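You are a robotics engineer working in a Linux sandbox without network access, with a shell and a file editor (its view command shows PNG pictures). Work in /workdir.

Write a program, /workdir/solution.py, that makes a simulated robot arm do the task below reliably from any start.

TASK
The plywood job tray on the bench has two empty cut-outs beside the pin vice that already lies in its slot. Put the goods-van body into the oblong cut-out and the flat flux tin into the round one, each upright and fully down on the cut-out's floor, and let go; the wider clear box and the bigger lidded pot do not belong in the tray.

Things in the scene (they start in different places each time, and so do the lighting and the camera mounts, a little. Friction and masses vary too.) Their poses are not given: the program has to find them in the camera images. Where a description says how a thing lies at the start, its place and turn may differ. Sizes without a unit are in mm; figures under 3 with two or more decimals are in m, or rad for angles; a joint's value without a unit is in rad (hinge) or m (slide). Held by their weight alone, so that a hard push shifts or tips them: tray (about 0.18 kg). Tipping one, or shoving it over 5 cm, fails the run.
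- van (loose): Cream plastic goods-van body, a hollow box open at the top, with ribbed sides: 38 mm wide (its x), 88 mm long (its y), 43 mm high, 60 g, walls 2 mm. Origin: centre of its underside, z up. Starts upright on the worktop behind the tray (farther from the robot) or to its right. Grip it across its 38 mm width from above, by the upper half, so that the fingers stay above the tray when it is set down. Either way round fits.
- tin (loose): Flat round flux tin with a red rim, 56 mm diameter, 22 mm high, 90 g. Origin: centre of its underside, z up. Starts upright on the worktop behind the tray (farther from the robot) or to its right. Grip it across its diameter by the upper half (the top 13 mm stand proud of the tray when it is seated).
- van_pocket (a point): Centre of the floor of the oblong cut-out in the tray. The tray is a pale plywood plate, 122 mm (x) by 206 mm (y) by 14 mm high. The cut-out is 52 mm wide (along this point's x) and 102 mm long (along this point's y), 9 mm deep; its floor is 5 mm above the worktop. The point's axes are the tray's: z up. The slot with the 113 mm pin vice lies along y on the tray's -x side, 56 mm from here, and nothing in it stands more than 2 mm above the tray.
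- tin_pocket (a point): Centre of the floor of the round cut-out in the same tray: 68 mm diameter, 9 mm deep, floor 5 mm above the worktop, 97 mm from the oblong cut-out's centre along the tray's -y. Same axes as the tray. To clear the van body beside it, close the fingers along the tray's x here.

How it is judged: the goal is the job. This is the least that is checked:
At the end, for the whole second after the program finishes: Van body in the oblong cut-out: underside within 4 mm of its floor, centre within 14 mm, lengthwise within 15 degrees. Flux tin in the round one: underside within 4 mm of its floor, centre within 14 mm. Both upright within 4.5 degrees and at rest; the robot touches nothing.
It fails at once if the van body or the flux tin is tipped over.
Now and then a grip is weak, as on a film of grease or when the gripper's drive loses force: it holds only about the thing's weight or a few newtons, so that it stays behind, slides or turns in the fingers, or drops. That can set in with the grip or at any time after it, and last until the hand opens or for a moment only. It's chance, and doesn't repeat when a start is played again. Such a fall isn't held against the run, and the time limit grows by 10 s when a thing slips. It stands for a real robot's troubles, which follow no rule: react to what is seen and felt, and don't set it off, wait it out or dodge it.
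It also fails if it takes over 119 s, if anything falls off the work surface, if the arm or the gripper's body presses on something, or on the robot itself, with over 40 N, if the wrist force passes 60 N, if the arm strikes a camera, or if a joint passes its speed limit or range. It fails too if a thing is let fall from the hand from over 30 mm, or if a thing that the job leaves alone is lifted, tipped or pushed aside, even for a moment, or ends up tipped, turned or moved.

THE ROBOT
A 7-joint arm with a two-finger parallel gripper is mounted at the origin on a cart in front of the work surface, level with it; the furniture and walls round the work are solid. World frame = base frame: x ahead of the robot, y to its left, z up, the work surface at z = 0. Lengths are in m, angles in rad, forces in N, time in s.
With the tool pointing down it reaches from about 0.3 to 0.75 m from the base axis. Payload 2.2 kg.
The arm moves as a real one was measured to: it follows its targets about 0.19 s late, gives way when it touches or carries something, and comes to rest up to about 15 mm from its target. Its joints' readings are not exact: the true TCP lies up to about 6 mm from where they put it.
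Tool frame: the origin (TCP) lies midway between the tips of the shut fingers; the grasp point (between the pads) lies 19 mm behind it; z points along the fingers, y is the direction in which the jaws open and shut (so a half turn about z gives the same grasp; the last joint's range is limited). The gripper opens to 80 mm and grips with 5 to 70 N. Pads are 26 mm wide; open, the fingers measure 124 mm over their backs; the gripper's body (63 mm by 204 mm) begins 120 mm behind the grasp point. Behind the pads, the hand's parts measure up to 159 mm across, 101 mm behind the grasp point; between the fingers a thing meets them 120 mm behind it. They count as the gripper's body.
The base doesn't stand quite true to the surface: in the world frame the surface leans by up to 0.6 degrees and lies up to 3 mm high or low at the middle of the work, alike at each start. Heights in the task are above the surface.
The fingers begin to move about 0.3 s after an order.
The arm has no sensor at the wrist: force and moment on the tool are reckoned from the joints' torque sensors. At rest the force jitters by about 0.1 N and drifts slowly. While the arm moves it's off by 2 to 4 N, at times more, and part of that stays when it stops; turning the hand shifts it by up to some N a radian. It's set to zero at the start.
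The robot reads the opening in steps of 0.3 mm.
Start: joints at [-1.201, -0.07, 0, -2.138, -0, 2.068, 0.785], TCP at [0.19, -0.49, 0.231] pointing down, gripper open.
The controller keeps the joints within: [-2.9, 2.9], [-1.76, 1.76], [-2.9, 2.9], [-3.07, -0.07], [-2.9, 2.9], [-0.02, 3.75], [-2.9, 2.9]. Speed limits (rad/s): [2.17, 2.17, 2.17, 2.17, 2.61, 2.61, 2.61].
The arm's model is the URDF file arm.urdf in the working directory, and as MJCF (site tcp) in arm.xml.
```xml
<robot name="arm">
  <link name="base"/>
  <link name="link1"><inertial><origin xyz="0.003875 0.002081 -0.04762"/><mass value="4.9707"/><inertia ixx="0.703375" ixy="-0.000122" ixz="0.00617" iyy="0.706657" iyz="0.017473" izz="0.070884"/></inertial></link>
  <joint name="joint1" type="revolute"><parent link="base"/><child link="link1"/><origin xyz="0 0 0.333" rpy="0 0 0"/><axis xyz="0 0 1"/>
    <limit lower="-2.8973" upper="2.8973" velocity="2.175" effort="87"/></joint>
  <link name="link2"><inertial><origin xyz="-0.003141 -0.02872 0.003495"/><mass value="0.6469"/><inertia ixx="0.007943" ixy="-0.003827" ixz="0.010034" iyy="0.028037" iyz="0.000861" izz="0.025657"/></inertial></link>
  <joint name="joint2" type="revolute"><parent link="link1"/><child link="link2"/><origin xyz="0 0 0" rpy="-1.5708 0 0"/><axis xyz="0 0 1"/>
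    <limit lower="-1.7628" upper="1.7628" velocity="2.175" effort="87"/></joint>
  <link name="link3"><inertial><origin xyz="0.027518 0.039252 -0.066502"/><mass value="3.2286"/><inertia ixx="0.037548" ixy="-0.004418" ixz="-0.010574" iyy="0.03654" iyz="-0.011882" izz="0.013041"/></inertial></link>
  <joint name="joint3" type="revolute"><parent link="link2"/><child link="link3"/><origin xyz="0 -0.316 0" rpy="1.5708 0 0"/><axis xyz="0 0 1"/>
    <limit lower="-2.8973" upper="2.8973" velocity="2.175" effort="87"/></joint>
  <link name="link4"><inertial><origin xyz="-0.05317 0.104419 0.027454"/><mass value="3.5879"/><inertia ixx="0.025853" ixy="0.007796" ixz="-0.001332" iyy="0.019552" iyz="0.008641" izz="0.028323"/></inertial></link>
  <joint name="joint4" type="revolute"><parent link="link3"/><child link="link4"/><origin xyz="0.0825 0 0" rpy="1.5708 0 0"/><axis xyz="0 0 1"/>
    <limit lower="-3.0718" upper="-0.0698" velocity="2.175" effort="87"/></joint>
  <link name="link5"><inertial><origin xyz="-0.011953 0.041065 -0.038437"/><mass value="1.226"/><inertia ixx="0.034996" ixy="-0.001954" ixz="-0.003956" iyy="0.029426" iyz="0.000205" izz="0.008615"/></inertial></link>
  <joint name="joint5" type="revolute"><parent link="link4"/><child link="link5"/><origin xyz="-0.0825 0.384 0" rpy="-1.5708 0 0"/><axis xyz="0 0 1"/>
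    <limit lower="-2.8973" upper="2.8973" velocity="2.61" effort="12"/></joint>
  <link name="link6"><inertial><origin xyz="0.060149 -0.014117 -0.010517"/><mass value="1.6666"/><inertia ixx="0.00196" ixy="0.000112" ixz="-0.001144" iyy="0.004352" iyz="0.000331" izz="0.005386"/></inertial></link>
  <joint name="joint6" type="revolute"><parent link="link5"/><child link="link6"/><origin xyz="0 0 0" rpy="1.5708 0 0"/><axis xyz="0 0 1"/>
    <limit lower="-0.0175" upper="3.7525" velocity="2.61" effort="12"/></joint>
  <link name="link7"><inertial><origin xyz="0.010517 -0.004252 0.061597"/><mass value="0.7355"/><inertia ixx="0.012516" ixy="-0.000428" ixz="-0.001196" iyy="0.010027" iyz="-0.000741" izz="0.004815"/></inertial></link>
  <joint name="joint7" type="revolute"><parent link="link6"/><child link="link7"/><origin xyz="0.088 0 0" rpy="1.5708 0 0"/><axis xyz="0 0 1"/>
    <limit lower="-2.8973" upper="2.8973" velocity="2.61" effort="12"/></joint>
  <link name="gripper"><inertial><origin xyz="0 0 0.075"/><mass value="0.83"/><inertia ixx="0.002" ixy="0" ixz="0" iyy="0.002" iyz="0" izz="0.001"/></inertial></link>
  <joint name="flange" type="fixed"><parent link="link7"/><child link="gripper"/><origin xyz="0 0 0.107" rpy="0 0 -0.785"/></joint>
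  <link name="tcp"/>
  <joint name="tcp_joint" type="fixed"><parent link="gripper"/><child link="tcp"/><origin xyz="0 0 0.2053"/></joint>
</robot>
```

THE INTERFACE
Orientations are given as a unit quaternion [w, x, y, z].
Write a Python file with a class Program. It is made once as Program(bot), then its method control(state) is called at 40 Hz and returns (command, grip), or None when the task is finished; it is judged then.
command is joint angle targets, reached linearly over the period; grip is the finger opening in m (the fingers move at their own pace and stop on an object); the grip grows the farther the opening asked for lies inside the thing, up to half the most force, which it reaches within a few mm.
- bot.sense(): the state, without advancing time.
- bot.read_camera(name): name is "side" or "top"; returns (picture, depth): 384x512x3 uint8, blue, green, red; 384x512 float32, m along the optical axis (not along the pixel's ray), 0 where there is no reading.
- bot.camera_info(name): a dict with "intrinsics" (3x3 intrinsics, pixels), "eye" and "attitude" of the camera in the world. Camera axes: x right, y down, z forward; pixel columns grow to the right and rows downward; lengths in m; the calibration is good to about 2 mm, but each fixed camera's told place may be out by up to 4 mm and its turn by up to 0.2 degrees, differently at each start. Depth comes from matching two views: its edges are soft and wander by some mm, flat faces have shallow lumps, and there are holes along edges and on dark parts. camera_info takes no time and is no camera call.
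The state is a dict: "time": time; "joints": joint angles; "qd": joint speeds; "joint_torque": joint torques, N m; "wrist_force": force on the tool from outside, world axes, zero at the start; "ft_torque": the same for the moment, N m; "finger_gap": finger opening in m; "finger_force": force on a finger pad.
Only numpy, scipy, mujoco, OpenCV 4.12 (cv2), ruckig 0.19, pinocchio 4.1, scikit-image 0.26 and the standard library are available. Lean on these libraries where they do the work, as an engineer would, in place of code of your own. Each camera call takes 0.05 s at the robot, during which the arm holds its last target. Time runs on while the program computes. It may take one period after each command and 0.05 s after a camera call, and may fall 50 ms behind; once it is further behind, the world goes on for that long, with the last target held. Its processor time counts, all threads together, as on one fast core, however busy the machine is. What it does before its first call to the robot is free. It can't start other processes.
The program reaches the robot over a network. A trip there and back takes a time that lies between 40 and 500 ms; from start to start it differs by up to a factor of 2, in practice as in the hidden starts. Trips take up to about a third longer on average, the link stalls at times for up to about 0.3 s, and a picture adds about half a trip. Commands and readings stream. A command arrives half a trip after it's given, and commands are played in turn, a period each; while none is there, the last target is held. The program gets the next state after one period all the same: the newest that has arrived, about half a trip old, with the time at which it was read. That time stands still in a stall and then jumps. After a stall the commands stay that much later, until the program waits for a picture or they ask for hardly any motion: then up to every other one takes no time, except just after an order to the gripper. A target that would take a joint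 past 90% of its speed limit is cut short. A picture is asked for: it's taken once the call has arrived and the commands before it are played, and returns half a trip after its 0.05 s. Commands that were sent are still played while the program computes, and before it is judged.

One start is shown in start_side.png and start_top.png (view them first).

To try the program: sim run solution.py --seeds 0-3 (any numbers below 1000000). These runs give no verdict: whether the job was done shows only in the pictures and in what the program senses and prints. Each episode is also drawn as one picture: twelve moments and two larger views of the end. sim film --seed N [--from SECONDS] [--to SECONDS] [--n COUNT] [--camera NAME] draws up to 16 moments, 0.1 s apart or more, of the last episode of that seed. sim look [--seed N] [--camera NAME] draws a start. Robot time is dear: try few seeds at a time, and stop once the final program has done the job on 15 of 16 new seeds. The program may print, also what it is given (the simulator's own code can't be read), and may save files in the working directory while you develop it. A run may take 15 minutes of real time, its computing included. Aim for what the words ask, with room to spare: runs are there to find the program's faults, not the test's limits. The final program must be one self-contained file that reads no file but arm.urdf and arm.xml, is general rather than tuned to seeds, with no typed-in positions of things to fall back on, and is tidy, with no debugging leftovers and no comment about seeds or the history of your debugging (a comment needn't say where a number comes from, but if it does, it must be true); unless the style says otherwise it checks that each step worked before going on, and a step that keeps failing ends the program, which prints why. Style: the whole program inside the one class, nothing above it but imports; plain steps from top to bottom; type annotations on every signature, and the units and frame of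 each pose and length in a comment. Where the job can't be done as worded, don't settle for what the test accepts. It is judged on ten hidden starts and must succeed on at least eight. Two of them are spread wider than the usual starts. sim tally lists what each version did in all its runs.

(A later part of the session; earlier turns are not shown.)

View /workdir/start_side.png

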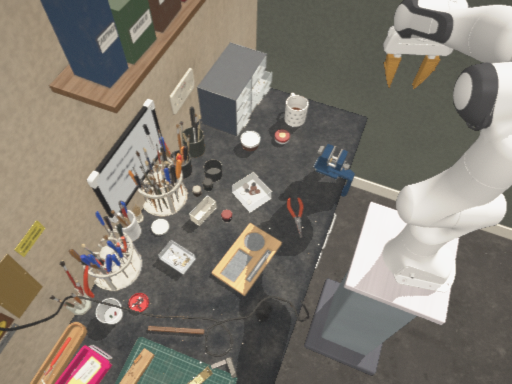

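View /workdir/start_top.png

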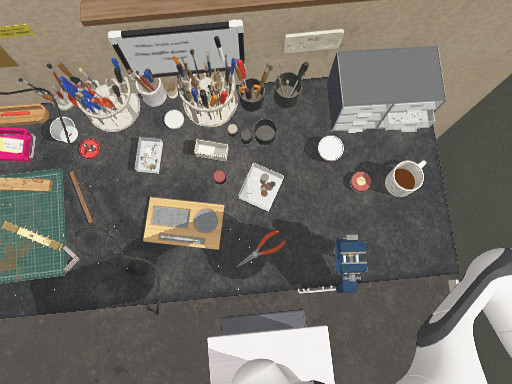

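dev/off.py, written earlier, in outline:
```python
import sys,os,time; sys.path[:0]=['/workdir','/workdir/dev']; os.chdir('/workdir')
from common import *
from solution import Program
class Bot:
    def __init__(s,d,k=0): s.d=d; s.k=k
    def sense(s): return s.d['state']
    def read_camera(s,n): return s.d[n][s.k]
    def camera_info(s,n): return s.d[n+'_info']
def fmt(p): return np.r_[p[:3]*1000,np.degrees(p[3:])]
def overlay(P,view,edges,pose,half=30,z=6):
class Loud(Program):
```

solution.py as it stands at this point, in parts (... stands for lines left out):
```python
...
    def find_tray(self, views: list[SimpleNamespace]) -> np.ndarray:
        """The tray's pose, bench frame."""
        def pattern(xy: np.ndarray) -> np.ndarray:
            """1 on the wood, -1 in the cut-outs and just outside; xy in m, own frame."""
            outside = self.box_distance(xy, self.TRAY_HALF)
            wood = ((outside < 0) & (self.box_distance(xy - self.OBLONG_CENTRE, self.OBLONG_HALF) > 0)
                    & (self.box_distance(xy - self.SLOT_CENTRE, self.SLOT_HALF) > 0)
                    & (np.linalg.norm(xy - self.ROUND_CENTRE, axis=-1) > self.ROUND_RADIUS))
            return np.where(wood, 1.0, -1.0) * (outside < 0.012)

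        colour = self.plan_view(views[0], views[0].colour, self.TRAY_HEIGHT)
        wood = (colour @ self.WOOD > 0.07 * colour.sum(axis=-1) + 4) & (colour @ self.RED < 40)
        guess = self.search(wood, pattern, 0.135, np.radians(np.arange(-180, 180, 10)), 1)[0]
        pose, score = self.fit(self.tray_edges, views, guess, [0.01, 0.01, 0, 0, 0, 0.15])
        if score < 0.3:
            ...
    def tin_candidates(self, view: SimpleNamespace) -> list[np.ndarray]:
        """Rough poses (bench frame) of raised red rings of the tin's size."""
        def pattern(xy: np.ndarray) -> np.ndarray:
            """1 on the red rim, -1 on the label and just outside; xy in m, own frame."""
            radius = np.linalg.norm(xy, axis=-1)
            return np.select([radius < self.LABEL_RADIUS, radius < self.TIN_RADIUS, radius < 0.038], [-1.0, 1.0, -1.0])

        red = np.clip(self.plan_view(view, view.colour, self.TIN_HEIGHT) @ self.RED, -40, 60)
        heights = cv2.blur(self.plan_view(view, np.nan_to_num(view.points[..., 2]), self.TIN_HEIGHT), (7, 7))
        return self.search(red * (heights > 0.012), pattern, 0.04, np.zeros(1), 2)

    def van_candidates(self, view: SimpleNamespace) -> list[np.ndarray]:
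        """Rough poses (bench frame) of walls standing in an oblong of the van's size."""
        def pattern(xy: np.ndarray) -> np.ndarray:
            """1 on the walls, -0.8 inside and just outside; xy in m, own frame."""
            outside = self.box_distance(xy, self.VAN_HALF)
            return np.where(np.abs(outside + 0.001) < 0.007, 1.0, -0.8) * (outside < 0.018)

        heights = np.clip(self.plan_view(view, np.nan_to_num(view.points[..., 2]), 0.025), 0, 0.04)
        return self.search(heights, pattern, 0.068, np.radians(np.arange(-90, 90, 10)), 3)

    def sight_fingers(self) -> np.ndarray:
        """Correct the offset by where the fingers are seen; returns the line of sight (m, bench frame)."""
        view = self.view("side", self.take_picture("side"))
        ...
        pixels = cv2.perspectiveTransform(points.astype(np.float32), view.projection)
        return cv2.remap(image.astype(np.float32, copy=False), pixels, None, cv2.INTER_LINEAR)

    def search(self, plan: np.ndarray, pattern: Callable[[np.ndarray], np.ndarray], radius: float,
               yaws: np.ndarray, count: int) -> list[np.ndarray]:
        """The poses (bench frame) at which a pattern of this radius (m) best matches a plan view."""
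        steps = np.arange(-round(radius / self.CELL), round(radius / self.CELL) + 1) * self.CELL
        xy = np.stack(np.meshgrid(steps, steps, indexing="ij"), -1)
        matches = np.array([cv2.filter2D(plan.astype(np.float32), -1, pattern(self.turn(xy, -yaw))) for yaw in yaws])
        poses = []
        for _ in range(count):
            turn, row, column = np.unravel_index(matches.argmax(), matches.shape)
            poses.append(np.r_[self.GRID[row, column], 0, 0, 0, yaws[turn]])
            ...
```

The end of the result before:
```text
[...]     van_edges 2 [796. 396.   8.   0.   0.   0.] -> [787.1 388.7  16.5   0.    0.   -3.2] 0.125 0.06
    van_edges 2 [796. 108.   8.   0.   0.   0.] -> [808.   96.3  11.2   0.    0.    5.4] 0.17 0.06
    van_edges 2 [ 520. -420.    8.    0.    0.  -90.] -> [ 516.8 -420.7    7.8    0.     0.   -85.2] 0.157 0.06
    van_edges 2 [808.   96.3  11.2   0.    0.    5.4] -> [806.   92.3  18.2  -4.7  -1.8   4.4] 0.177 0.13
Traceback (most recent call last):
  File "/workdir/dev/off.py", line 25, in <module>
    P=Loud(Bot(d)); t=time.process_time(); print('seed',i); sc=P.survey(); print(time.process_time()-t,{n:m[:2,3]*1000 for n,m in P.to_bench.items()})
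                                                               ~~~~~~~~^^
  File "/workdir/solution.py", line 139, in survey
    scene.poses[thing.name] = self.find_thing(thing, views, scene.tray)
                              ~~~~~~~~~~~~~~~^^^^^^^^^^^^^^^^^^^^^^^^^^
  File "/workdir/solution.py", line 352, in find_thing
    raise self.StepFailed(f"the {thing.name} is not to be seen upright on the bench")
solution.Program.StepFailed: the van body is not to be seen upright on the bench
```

```bash
cd /workdir; python - <<'E'
s=open('solution.py').read()
s=s.replace('''            """1 on the walls, -0.8 inside and just outside; xy in m, own frame."""
            outside = self.box_distance(xy, self.VAN_HALF)
            return np.where(np.abs(outside + 0.001) < 0.007, 1.0, -0.8) * (outside < 0.018)

        heights = np.clip(self.plan_view(view, np.nan_to_num(view.points[..., 2]), 0.025), 0, 0.04)
        return self.search(heights, pattern, 0.068, np.radians(np.arange(-90, 90, 10)), 3)
''','''            """Positive on the walls, negative inside and just outside, zero in sum; xy in m, own frame."""
            outside = self.box_distance(xy, self.VAN_HALF)
            parts = np.abs(outside) < 0.007, outside < -0.009, np.abs(outside - 0.015) < 0.005
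            return sum(weight * part / part.sum() for weight, part in zip((1, -0.35, -0.65), parts))

        heights = self.plan_view(view, np.nan_to_num(view.points[..., 2]), 0.025)
        tall = cv2.dilate(heights, np.ones((9, 9))) > 0.075
        heights = np.where(tall, 0, np.clip(heights, 0, 0.045))
        return self.search(heights, pattern, 0.068, np.radians(np.arange(-90, 90, 10)), 5)
''')
open('solution.py','w').write(s)
E
cat > dev/v.py <<'E'
from off import *
rows=[]
for i,d in enumerate(load()):
    P=Program(Bot(d)); 
    sc=P.survey(); v=P.view('top',P.take_picture('top'))
    print(i,[fmt(c)[[0,1,5]] for c in P.van_candidates(v)], fmt(sc.poses['van body']))
    ims=[]
    for th in P.things:
        p=sc.poses[th.name]; o=sc.obstacles; l=P.turn(o[:,:2]-p[:2],-p[5]); im=np.zeros((400,400,3),'u1')
        for (x,y),h in zip(l,o[:,2]):
            if abs(x)<.1 and abs(y)<.1: cv2.circle(im,(int(200-y*2000),int(200-x*2000)),2,[int(c) for c in cv2.applyColorMap(np.uint8([[min(255,h/0.05*255)]]),cv2.COLORMAP_TURBO)[0,0]],-1)
        cv2.rectangle(im,(int(200-th.half[1]*2000),int(200-th.half[0]*2000)),(int(200+th.half[1]*2000),int(200+th.half[0]*2000)),(255,255,255))
        ims.append(im)
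    rows.append(np.vstack(ims))
cv2.imwrite('/tmp/b.png',np.vstack([np.hstack(rows[:4]),np.hstack(rows[4:])]))
E
cd dev; python v.py; python off.py | grep -v '^    \(tray\|tin\)' | tail -62
```

View /tmp/a.png

View /tmp/b.png

```text
0 [array([ 796., -104.,    0.]), array([608., 360.,  10.]), array([ 516., -400.,   80.]), array([792., -12.,  20.]), array([ 796., -144.,    0.])] [605.4 358.5   0.    0.   -0.   10.4]
seed 0
    van_edges 2 [ 796. -104.    8.    0.    0.    0.] -> [804.5 -98.9  18.7   0.    0.   -5. ] 0.074 0.06
    van_edges 2 [608. 360.   8.   0.   0.  10.] -> [605.  358.4   0.9   0.    0.   10.3] 0.562 0.04
    van_edges 2 [ 516. -400.    8.    0.    0.   80.] -> [ 513.2 -411.9   15.7    0.     0.    88.7] 0.144 0.05
    van_edges 2 [792. -12.   8.   0.   0.  20.] -> [785.8  -9.9  18.5   0.    0.    5.7] 0.083 0.06
    van_edges 2 [ 796. -144.    8.    0.    0.    0.] -> [ 807.9 -145.8   17.4    0.     0.    13.9] 0.076 0.06
    van_edges 2 [605.  358.4   0.9   0.    0.   10.3] -> [605.4 359.    0.9   1.2  -0.9  10.8] 0.566 0.1
    van_edges 2 [605.4 359.    0.    0.   -0.   10.8] -> [605.4 358.5   0.    0.   -0.   10.4] 0.562 0.02
0.9217120449999999 {'top': array([-3. ,  2.5]), 'side': array([ 3. , -2.5])}
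flux tin [ 525.  -232.5   12.    -6.6] [296.  -75.3  50.2 -11.6] [453.2 153.7  17.  -16.6] 0.13430818799999988
van body [601.8 378.2  25.   10.4] [541.4 312.4  59.1  -3.1] [481.  246.7  30.  -16.6] 0.12243649299999992
seed 1
    van_edges 2 [ 796. -128.    8.    0.    0.    0.] -> [ 806.6 -138.2   -3.8    0.     0.   -14.3] 0.062 0.06
    van_edges 2 [ 524. -396.    8.    0.    0.  -90.] -> [ 512.  -407.9   14.4    0.     0.   -91.6] 0.135 0.06
    van_edges 2 [788. -28.   8.   0.   0. -90.] -> [776.  -34.2  -0.1   0.    0.  -93.4] 0.064 0.06
    van_edges 2 [ 496. -412.    8.    0.    0.  -10.] -> [ 489.1 -405.9   11.3    0.     0.     3.9] 0.139 0.06
    van_edges 2 [796. -92.   8.   0.   0.   0.] -> [ 806.9 -100.6   19.8    0.     0.   -13.1] 0.069 0.06
    van_edges 2 [ 489.1 -405.9   11.3    0.     0.     3.9] -> [ 488.6 -409.2   19.1  -17.1    0.     8.7] 0.165 0.12
Traceback (most recent call last):
  File "/workdir/dev/v.py", line 5, in <module>
    sc=P.survey(); v=P.view('top',P.take_picture('top'))
  File "/workdir/solution.py", line 139, in survey
    scene.poses[thing.name] = self.find_thing(thing, views, scene.tray)
                              ~~~~~~~~~~~~~~~^^^^^^^^^^^^^^^^^^^^^^^^^^
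  File "/workdir/solution.py", line 352, in find_thing
    raise self.StepFailed(f"the {thing.name} is not to be seen upright on the bench")
solution.Program.StepFailed: the van body is not to be seen upright on the bench
Traceback (most recent call last):
  File "/workdir/dev/off.py", line 25, in <module>
    P=Loud(Bot(d)); t=time.process_time(); print('seed',i); sc=P.survey(); print(time.process_time()-t,{n:m[:2,3]*1000 for n,m in P.to_bench.items()})
                                                               ~~~~~~~~^^
  File "/workdir/solution.py", line 139, in survey
    scene.poses[thing.name] = self.find_thing(thing, views, scene.tray)
                              ~~~~~~~~~~~~~~~^^^^^^^^^^^^^^^^^^^^^^^^^^
  File "/workdir/solution.py", line 352, in find_thing
    raise self.StepFailed(f"the {thing.name} is not to be seen upright on the bench")
solution.Program.StepFailed: the van body is not to be seen upright on the bench
```

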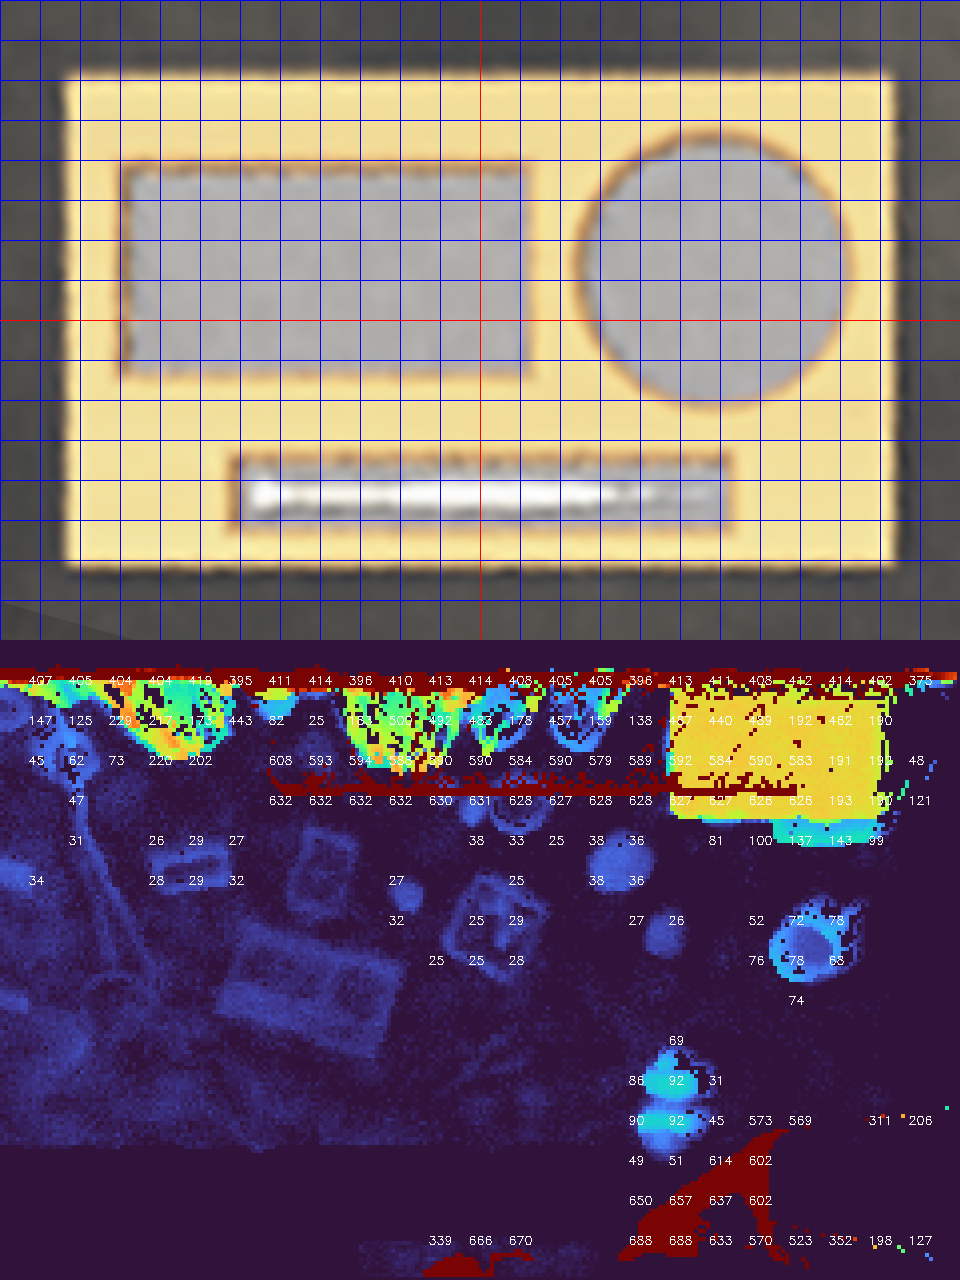

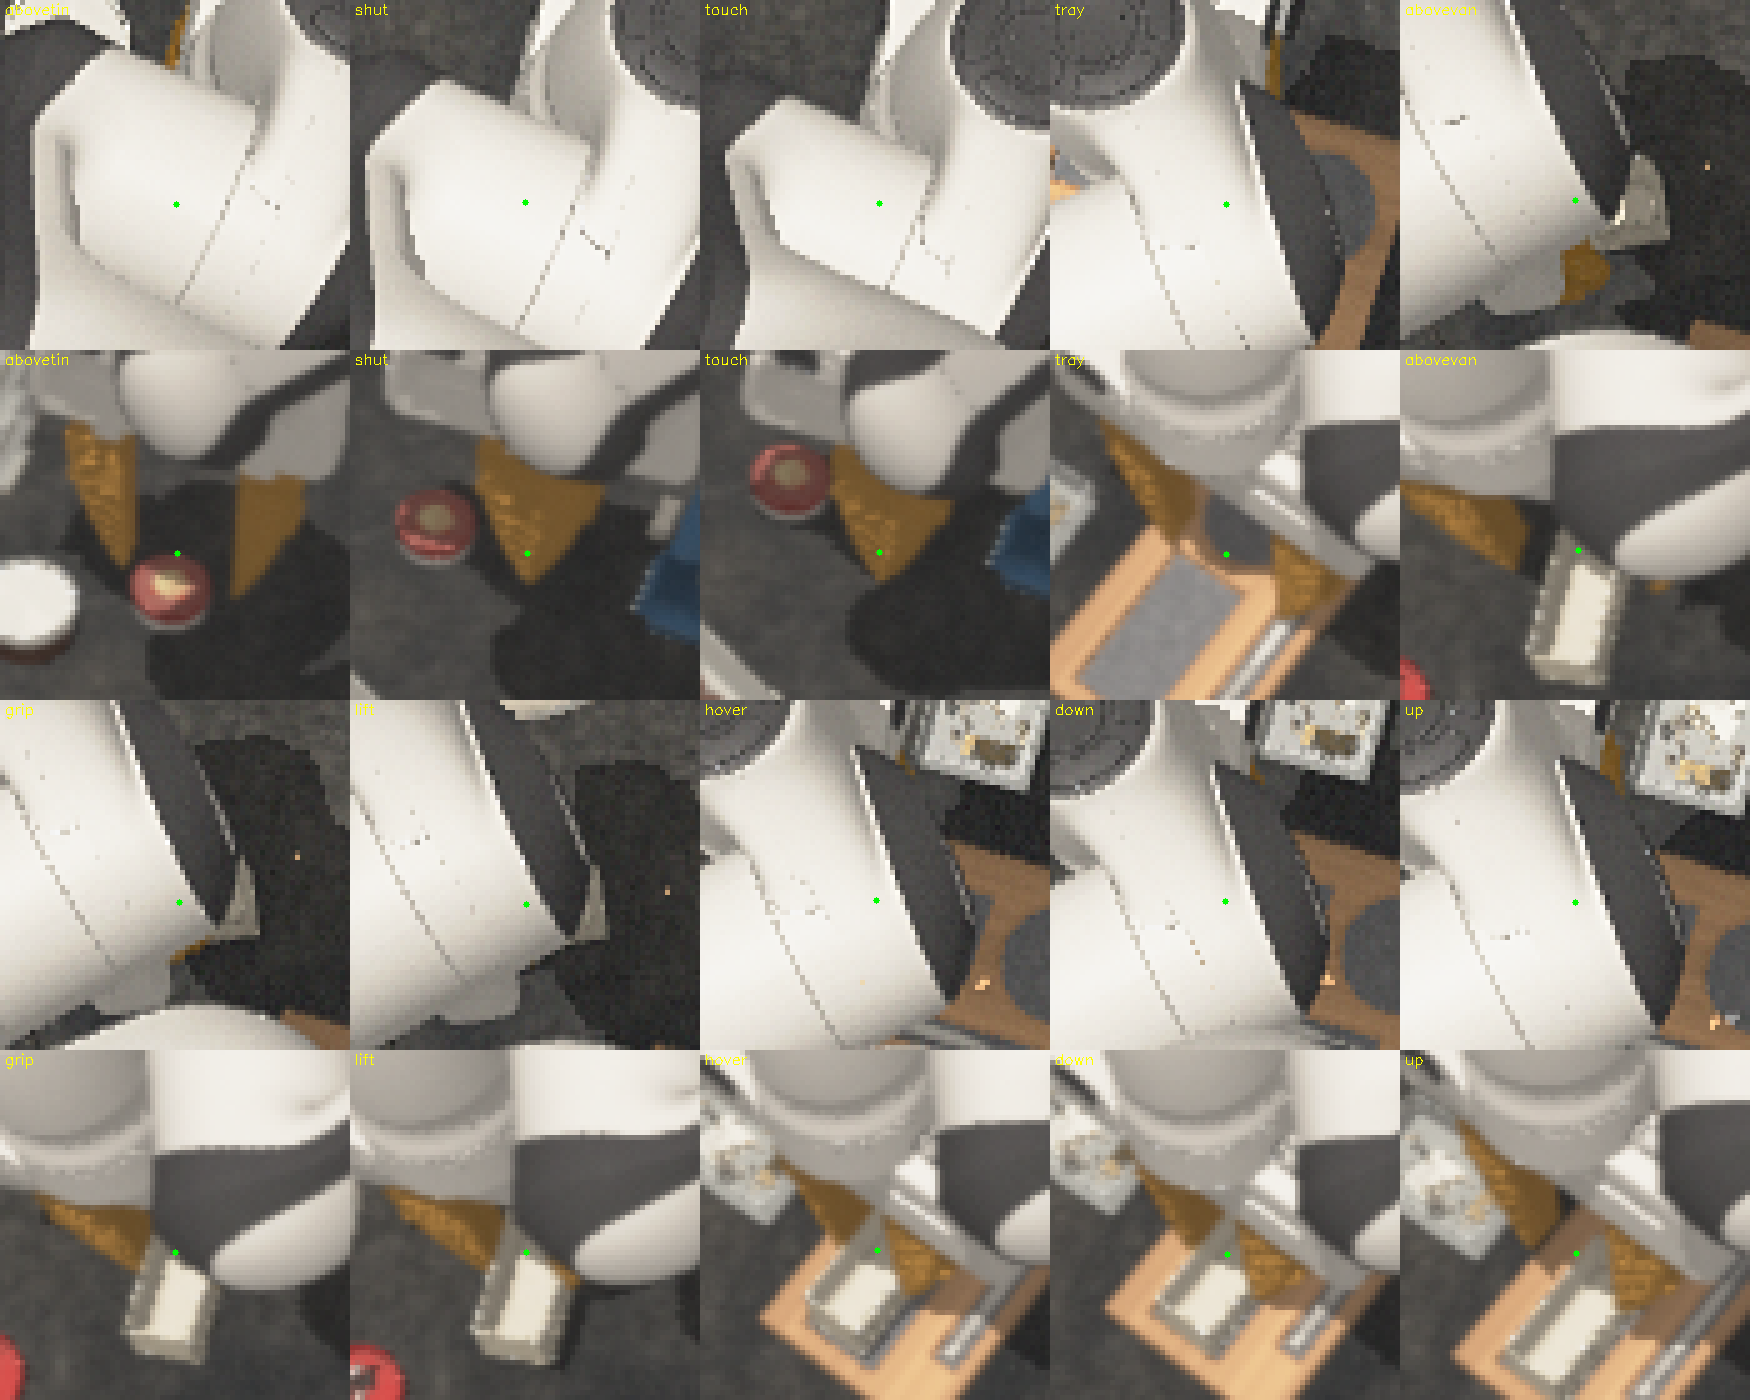

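```bash
cd /workdir; python - <<'E'
s=open('solution.py').read()
a=s.index('            """Positive on the walls'); b=s.index('    def sight_fingers')
s=s[:a]+'''            """1 on the walls, falling to 0 inside and outside; xy in m, own frame."""
            outside = self.box_distance(xy, self.VAN_HALF)
            return np.where(outside < 0.018, np.exp(-(outside / 0.008) ** 2), np.nan)

        heights = self.plan_view(view, np.nan_to_num(view.points[..., 2]), 0.025)
        return self.search(heights, 0.004, pattern, 0.068, np.radians(np.arange(-90, 90, 10)), 4)

'''+s[b:]
a=s.index('    def search('); b=s.index('        poses = []\n        for _ in range(count)')
s=s[:a]+'''    def search(self, plan: np.ndarray, noise: float, pattern: Callable[[np.ndarray], np.ndarray], radius: float,
               yaws: np.ndarray, count: int) -> list[np.ndarray]:
        """The poses (bench frame) at which a pattern correlates best with a plan view.

        The pattern lies within the radius (m) and is nan where it does not count; noise is in the plan's unit.
        """
        steps = np.arange(-round(radius / self.CELL), round(radius / self.CELL) + 1) * self.CELL
        xy = np.stack(np.meshgrid(steps, steps, indexing="ij"), -1)
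        plan = plan.astype(np.float32)
        matches = np.zeros((len(yaws), *plan.shape))
        for match, yaw in zip(matches, yaws):
            kernel = pattern(self.turn(xy, -yaw))
            window = np.isfinite(kernel) / np.isfinite(kernel).sum()
            variance = cv2.filter2D(plan ** 2, -1, window) - cv2.filter2D(plan, -1, window) ** 2
            kernel = np.nan_to_num(kernel - np.nanmean(kernel)) / np.nanstd(kernel) * window
            match[:] = cv2.filter2D(plan, -1, kernel) / np.sqrt(np.maximum(variance, 0) + noise ** 2)
'''+s[b:]
s=s.replace('return np.where(wood, 1.0, -1.0) * (outside < 0.012)','return np.where(outside < 0.012, wood, np.nan)').replace('1 on the wood, -1 in','1 on the wood, 0 in').replace('self.search(wood, pattern','self.search(wood, 0.2, pattern')
s=s.replace('np.select([radius < self.LABEL_RADIUS, radius < self.TIN_RADIUS, radius < 0.038], [-1.0, 1.0, -1.0])','np.where(radius < 0.038, (radius > self.LABEL_RADIUS) & (radius < self.TIN_RADIUS), np.nan)').replace('1 on the red rim, -1 on','1 on the red rim, 0 on').replace('(heights > 0.012), pattern, 0.04, np.zeros(1), 2)','(heights > 0.012), 15, pattern, 0.04, np.zeros(1), 3)')
open('solution.py','w').write(s)
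E
cd dev; python v.py && python off.py | grep -v '^    \(tray\)' | cut -c1-130
```

```text
0 [array([608., 360.,  10.]), array([508.,  -4., -30.]), array([796., 108.,   0.]), array([564., -32., -30.])] [605.4 358.5   0.    0.   -0.   10.4]
1 [array([588., 296.,  10.]), array([560., -32., -30.]), array([504.,  -4., -30.]), array([ 512., -416.,   30.])] [586.  293.6   0.    0.    0.    4.6]
2 [array([620., 356.,   0.]), array([508.,  -4., -30.]), array([564., -36., -30.]), array([ 532., -412.,   40.])] [618.8 355.8  -0.    0.   -0.   -0.1]
3 [array([604., 256.,  10.]), array([508.,  -8., -30.]), array([796., 104.,   0.]), array([ 520., -432.,   60.])] [604.1 254.7   0.    0.   -0.   11.7]
4 [array([ 588., -184.,  -10.]), array([ 508., -420.,   40.]), array([560., -36., -30.]), array([504.,  -4., -30.])] [ 586.7 -180.7   -0.    -0.    -0.   -15. ]
5 [array([592., 288.,   0.]), array([560., -36., -30.]), array([504.,   0., -30.]), array([ 512., -424.,   40.])] [591.3 285.7   0.    0.   -0.   -1.4]
6 [array([ 444., -312.,  -20.]), array([508.,  -4., -30.]), array([796., 556.,   0.]), array([564., -36., -30.])] [ 442.6 -308.4    0.    -0.    -0.   -14.6]
7 [array([648., 232.,  30.]), array([564., -32., -30.]), array([ 516., -428.,   50.]), array([ 328., -244.,  -90.])] [648.7 231.2   0.   -0.   -0.   36.9]
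seed 0
    tin_edges 2 [ 524. -232.    8.    0.    0.    0.] -> [ 525.2 -232.8   -0.4    0.     0.     0. ] 0.413 0.02
    tin_edges 2 [ 516. -416.    8.    0.    0.    0.] -> [ 514.5 -412.3    9.2    0.     0.     0. ] 0.057 0.02
    tin_edges 2 [564. 104.   8.   0.   0.   0.] -> [558.8  94.1  18.2   0.    0.    0. ] 0.045 0.03
    tin_edges 2 [ 525.2 -232.8   -0.4    0.     0.     0. ] -> [ 525.8 -234.    -0.6   -3.7   -1.9    0. ] 0.415 0.06
    tin_edges 2 [ 525.8 -234.    -0.    -0.    -0.     0. ] -> [ 525.  -232.5   -0.    -0.    -0.     0. ] 0.412 0.01
    van_edges 2 [608. 360.   8.   0.   0.  10.] -> [605.  358.4   0.9   0.    0.   10.3] 0.562 0.05
    van_edges 2 [508.  -4.   8.   0.   0. -30.] -> [505.4  -3.    6.    0.    0.  -29.4] 0.263 0.06
    van_edges 2 [796. 108.   8.   0.   0.   0.] -> [807.1 100.9   7.5   0.    0.    7.2] 0.148 0.07
    van_edges 2 [564. -32.   8.   0.   0. -30.] -> [559.1 -34.5   3.6   0.    0.  -30.1] 0.271 0.05
    van_edges 2 [605.  358.4   0.9   0.    0.   10.3] -> [605.4 359.    0.9   1.2  -0.9  10.8] 0.566 0.13
    van_edges 2 [605.4 359.    0.    0.   -0.   10.8] -> [605.4 358.5   0.    0.   -0.   10.4] 0.562 0.02
1.6041732009999998 {'top': array([-3. ,  2.5]), 'side': array([ 3. , -2.5])}
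flux tin [ 525.  -232.5   12.    -6.6] [296.  -75.3  50.2 -11.6] [453.2 153.7  17.  -16.6] 0.15985298799999992
van body [601.8 378.2  25.   10.4] [541.4 312.4  59.1  -3.1] [481.  246.7  30.  -16.6] 0.14652655300000017
seed 1
    tin_edges 2 [ 572. -312.    8.    0.    0.    0.] -> [ 572.2 -309.7    3.2    0.     0.     0. ] 0.437 0.02
    tin_edges 2 [ 516. -412.    8.    0.    0.    0.] -> [ 516.4 -414.9    2.9    0.     0.     0. ] 0.05 0.03
    tin_edges 2 [792.  84.   8.   0.   0.   0.] -> [802.   78.6  20.    0.    0.    0. ] 0.074 0.03
    tin_edges 2 [ 572.2 -309.7    3.2    0.     0.     0. ] -> [ 572.3 -310.4    2.8   -2.1    0.3    0. ] 0.438 0.06
    tin_edges 2 [ 572.3 -310.4    0.    -0.     0.     0. ] -> [ 572.9 -310.7    0.    -0.     0.     0. ] 0.432 0.01
    van_edges 2 [588. 296.   8.   0.   0.  10.] -> [585.6 293.5   1.5   0.    0.    4.3] 0.532 0.05
    van_edges 2 [560. -32.   8.   0.   0. -30.] -> [556.2 -32.8   6.5   0.    0.  -30. ] 0.311 0.05
    van_edges 2 [504.  -4.   8.   0.   0. -30.] -> [502.   -1.1   8.5   0.    0.  -29.4] 0.278 0.06
    van_edges 2 [ 512. -416.    8.    0.    0.   30.] -> [ 500.4 -427.6   14.3    0.     0.    35.1] 0.126 0.07
    van_edges 2 [585.6 293.5   1.5   0.    0.    4.3] -> [585.1 294.7   1.1   2.1   0.8   5.2] 0.537 0.14
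    van_edges 2 [585.1 294.7   0.    0.    0.    5.2] -> [586.  293.6   0.    0.    0.    4.6] 0.531 0.03
1.661025403 {'top': array([ 1.3, -1.4]), 'side': array([-1.3,  1.4])}
flux tin [ 572.9 -310.7   12.  -104.1] [ 393.4 -130.1   50.9  -44.1] [430.2 121.9  17.   15.9] 0.2136837180000004
van body [584.4 313.6  25.    4.6] [494.  264.4  63.2  10.2] [403.7 215.2  30.   15.9] 0.1443264150000001
seed 2
    tin_edges 2 [604. 192.   8.   0.   0.   0.] -> [601.9 193.9   0.4   0.    0.    0. ] 0.45 0.02
    tin_edges 2 [ 520. -416.    8.    0.    0.    0.] -> [ 521.3 -413.4    4.1    0.     0.     0. ] 0.056 0.03
    tin_edges 2 [588. 104.   8.   0.   0.   0.] -> [586.5 104.    6.7   0.    0.    0. ] 0.047 0.03
    tin_edges 2 [601.9 193.9   0.4   0.    0.    0. ] -> [602.2 192.6   0.5  -3.9  -1.2   0. ] 0.45 0.06
    tin_edges 2 [602.2 192.6   0.   -0.   -0.    0. ] -> [602. 194.   0.  -0.  -0.   0.] 0.45 0.01
    van_edges 2 [620. 356.   8.   0.   0.   0.] -> [618.9 355.9  -0.5   0.    0.   -0.1] 0.494 0.05
    van_edges 2 [508.  -4.   8.   0.   0. -30.] -> [509.9  -0.5   7.9   0.    0.  -29.4] 0.273 0.05
    van_edges 2 [564. -36.   8.   0.   0. -30.] -> [564.5 -32.1   4.2   0.    0.  -29.8] 0.279 0.05
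    van_edges 2 [ 532. -412.    8.    0.    0.   40.] -> [ 538.8 -400.1    2.     0.     0.    41.9] 0.165 0.06
    van_edges 2 [618.9 355.9  -0.5   0.    0.   -0.1] -> [619.7 356.9  -1.3   2.3  -0.9   0.4] 0.504 0.11
    van_edges 2 [619.7 356.9  -0.    0.   -0.    0.4] -> [618.8 355.8  -0.    0.   -0.   -0.1] 0.494 0.02
1.5150198779999995 {'top': array([0.8, 2.8]), 'side': array([-0.8, -2.8])}
flux tin [602.  194.   12.   45.2] [539.1 169.1  48.2  15.2] [476.2 144.3  17.  -14.8] 0.18475157900000028
van body [618.8 375.8  25.   -0.1] [559.9 307.   60.1  -7.5] [501.  238.1  30.  -14.8] 0.14258187400000022
seed 3
    tin_edges 2 [ 556. -172.    8.    0.    0.    0.] -> [ 555.4 -171.2   -3.2    0.     0.     0. ] 0.437 0.02
    tin_edges 2 [ 520. -420.    8.    0.    0.    0.] -> [ 520.9 -421.2    0.2    0.     0.     0. ] 0.054 0.03
    tin_edges 2 [468. 196.   8.   0.   0.   0.] -> [469.6 202.1  -3.9   0.    0.    0. ] 0.082 0.02
    tin_edges 2 [ 555.4 -171.2   -3.2    0.     0.     0. ] -> [ 555.1 -172.2   -3.5   -2.7    1.4    0. ] 0.438 0.05
    tin_edges 2 [ 555.1 -172.2   -0.    -0.     0.     0. ] -> [ 554.8 -170.4   -0.    -0.     0.     0. ] 0.43 0.01
    van_edges 2 [604. 256.   8.   0.   0.  10.] -> [603.4 254.9   2.5   0.    0.   11.7] 0.563 0.05
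    van_edges 2 [508.  -8.   8.   0.   0. -30.] -> [505.   -5.3   7.9   0.    0.  -30. ] 0.269 0.07
    van_edges 2 [796. 104.   8.   0.   0.   0.] -> [806.   94.4  16.7   0.    0.    6. ] 0.168 0.06
    van_edges 2 [ 520. -432.    8.    0.    0.   60.] -> [ 510.4 -438.3   18.1    0.     0.    74.3] 0.124 0.06
    van_edges 2 [603.4 254.9   2.5   0.    0.   11.7] -> [604.  255.4   2.6   0.9  -1.4  12.1] 0.568 0.11
    van_edges 2 [604.  255.4   0.    0.   -0.   12.1] -> [604.1 254.7   0.    0.   -0.   11.7] 0.556 0.02
1.5580847480000006 {'top': array([-0.3,  1.4]), 'side': array([ 0.3, -1.4])}
flux tin [ 554.8 -170.4   12.     4.1] [357.8 -65.5  50.7  -0.9] [462.7 131.6  17.   -5.9] 0.16366509799999918
van body [602.1 264.5  25.   11.7] [537.4 246.3  63.3   2.9] [472.6 228.1  30.   -5.9] 0.1538245309999997
seed 4
    tin_edges 2 [596. 256.   8.   0.   0.   0.] -> [595.7 256.4  -0.1   0.    0.    0. ] 0.499 0.02
    tin_edges 2 [ 512. -416.    8.    0.    0.    0.] -> [ 510.9 -412.2    8.     0.     0.     0. ] 0.066 0.03
    tin_edges 2 [796.  80.   8.   0.   0.   0.] -> [799.8  76.8  20.    0.    0.    0. ] 0.06 0.03
    tin_edges 2 [595.7 256.4  -0.1   0.    0.    0. ] -> [595.1 256.1  -0.1  -0.6   1.6   0. ] 0.5 0.07
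    tin_edges 2 [595.1 256.1  -0.   -0.    0.    0. ] -> [595.7 256.4  -0.   -0.    0.    0. ] 0.5 0.01
    van_edges 2 [ 588. -184.    8.    0.    0.  -10.] -> [ 587.1 -181.    -1.6    0.     0.   -15. ] 0.498 0.04
    van_edges 2 [ 508. -420.    8.    0.    0.   40.] -> [ 514.6 -410.6    8.4    0.     0.    54.3] 0.101 0.07
    van_edges 2 [560. -36.   8.   0.   0. -30.] -> [556.1 -34.3   5.7   0.    0.  -30. ] 0.311 0.06
    van_edges 2 [504.  -4.   8.   0.   0. -30.] -> [502.3  -2.9   8.7   0.    0.  -29.5] 0.269 0.06
    van_edges 2 [ 587.1 -181.    -1.6    0.     0.   -15. ] -> [ 587.4 -181.2   -2.2   -0.    -0.4  -15. ] 0.499 0.11
    van_edges 2 [ 587.4 -181.2   -0.    -0.    -0.   -15. ] -> [ 586.7 -180.7   -0.    -0.    -0.   -15. ] 0.495 0.02
1.5263679089999993 {'top': array([1.6, 0.7]), 'side': array([-1.6, -0.7])}
flux tin [595.7 256.4  12.   45.6] [572.7 137.8  48.9  15.6] [454.2 160.8  17.  -14.4] 0.17584057200000025
van body [ 591.9 -161.4   25.   -15. ] [327.1 -10.1  69.8 -14.7] [478.4 254.7  30.  -14.4] 0.16803430699999922
seed 5
    tin_edges 2 [ 588. -300.    8.    0.    0.    0.] -> [ 587.4 -301.2   -1.6    0.     0.     0. ] 0.459 0.02
    tin_edges 2 [ 520. -416.    8.    0.    0.    0.] -> [ 518.7 -416.9    1.1    0.     0.     0. ] 0.059 0.03
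    tin_edges 2 [572. 104.   8.   0.   0.   0.] -> [582.3  99.8   4.7   0.    0.    0. ] 0.049 0.03
    tin_edges 2 [ 587.4 -301.2   -1.6    0.     0.     0. ] -> [ 587.6 -302.4   -2.3   -3.     0.3    0. ] 0.461 0.06
    tin_edges 2 [ 587.6 -302.4   -0.    -0.     0.     0. ] -> [ 587.  -300.6   -0.    -0.     0.     0. ] 0.458 0.01
    van_edges 2 [592. 288.   8.   0.   0.   0.] -> [590.2 285.5   4.    0.    0.   -1.3] 0.546 0.05
    van_edges 2 [560. -36.   8.   0.   0. -30.] -> [558.8 -34.4   6.    0.    0.  -29.2] 0.331 0.06
    van_edges 2 [504.   0.   8.   0.   0. -30.] -> [504.3  -2.5   9.4   0.    0.  -29.4] 0.277 0.05
    van_edges 2 [ 512. -424.    8.    0.    0.   40.] -> [ 518.  -414.6    5.4    0.     0.    53.7] 0.096 0.07
    van_edges 2 [590.2 285.5   4.    0.    0.   -1.3] -> [590.5 285.9   4.2   0.8  -0.7  -1.4] 0.549 0.13
    van_edges 2 [590.5 285.9   0.    0.   -0.   -1.4] -> [591.3 285.7   0.    0.   -0.   -1.4] 0.532 0.02
1.510852981000001 {'top': array([-0.2,  1.6]), 'side': array([ 0.2, -1.6])}
flux tin [ 587.  -300.6   12.    73.7] [ 310.8 -166.8   47.3   43.7] [444.6 109.4  17.   13.7] 0.20320529199999982
van body [591.3 285.7  25.   -1.4] [506.4 244.7  60.8   6.2] [421.6 203.6  30.   13.7] 0.12478693199999924
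seed 6
    tin_edges 2 [652. 184.   8.   0.   0.   0.] -> [650.4 182.8   5.    0.    0.    0. ] 0.473 0.02
    tin_edges 2 [ 520. -416.    8.    0.    0.    0.] -> [ 516.7 -414.3    8.7    0.     0.     0. ] 0.056 0.03
    tin_edges 2 [428. 124.   8.   0.   0.   0.] -> [428.  126.3  -3.    0.    0.    0. ] 0.113 0.02
    tin_edges 2 [650.4 182.8   5.    0.    0.    0. ] -> [649.7 181.6   5.   -3.1   2.    0. ] 0.474 0.07
    tin_edges 2 [649.7 181.6   0.   -0.    0.    0. ] -> [652.  182.6   0.   -0.    0.    0. ] 0.453 0.01
    van_edges 2 [ 444. -312.    8.    0.    0.  -20.] -> [ 442.3 -307.7    2.2    0.     0.   -14.9] 0.467 0.05
    van_edges 2 [508.  -4.   8.   0.   0. -30.] -> [506.2  -3.5  10.2   0.    0.  -29.1] 0.256 0.05
    van_edges 2 [796. 556.   8.   0.   0.   0.] -> [797.7 544.    3.9   0.    0.  -10.2] 0.085 0.06
    van_edges 2 [564. -36.   8.   0.   0. -30.] -> [559.6 -34.3  10.5   0.    0.  -29.9] 0.282 0.06
    van_edges 2 [ 442.3 -307.7    2.2    0.     0.   -14.9] -> [ 442.3 -307.8    2.8   -0.5   -0.6  -14.9] 0.469 0.13
    van_edges 2 [ 442.3 -307.8    0.    -0.    -0.   -14.9] -> [ 442.6 -308.4    0.    -0.    -0.   -14.6] 0.464 0.02
1.545426184 {'top': array([0.9, 2.4]), 'side': array([-0.9, -2.4])}
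flux tin [652.  182.6  12.   24.9] [544.  155.2  50.2  19.9] [436.  127.7  17.   14.9] 0.1670458770000014
van body [ 440.1 -318.    25.   -14.6] [560.5 -41.   70.1   0.2] [411.1 221.5  30.   14.9] 0.1555588210000014
seed 7
    tin_edges 2 [560. 312.   8.   0.   0.   0.] -> [559.7 311.    1.7   0.    0.    0. ] 0.513 0.02
    tin_edges 2 [ 520. -412.    8.    0.    0.    0.] -> [ 519.7 -414.4    2.7    0.     0.     0. ] 0.053 0.03
    tin_edges 2 [784.  80.   8.   0.   0.   0.] -> [793.   74.1  20.    0.    0.    0. ] 0.026 0.03
    tin_edges 2 [559.7 311.    1.7   0.    0.    0. ] -> [559.5 309.7   1.6  -3.6   0.4   0. ] 0.514 0.06
    tin_edges 2 [559.5 309.7   0.   -0.    0.    0. ] -> [560.1 311.1   0.   -0.    0.    0. ] 0.51 0.01
    van_edges 2 [648. 232.   8.   0.   0.  30.] -> [648.2 231.3   1.2   0.    0.   37. ] 0.561 0.04
    van_edges 2 [564. -32.   8.   0.   0. -30.] -> [558.9 -33.3   6.6   0.    0.  -29.9] 0.335 0.05
    van_edges 2 [ 516. -428.    8.    0.    0.   50.] -> [ 517.1 -423.1   -4.     0.     0.    62.1] 0.113 0.06
    van_edges 2 [ 328. -244.    8.    0.    0.  -90.] -> [ 332.4 -232.    10.3    0.     0.   -98.1] 0.149 0.07
    van_edges 2 [648.2 231.3   1.2   0.    0.   37. ] -> [648.6 231.4   1.   -0.1  -0.5  36.7] 0.565 0.12
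    van_edges 2 [648.6 231.4   0.   -0.   -0.   36.7] -> [648.7 231.2   0.   -0.   -0.   36.9] 0.562 0.02
1.566864527 {'top': array([-0.7,  1.7]), 'side': array([ 0.7, -1.7])}
flux tin [560.1 311.1  12.    0.6] [502.6 216.8  48.1  -4.4] [445.2 122.6  17.   -9.4] 0.1716988550000007
van body [648.7 231.2  25.   36.9] [554.8 224.7  61.1  13.7] [461.  218.3  30.   -9.4] 0.15797282899999843
```

View /tmp/a.png

View /tmp/b.png

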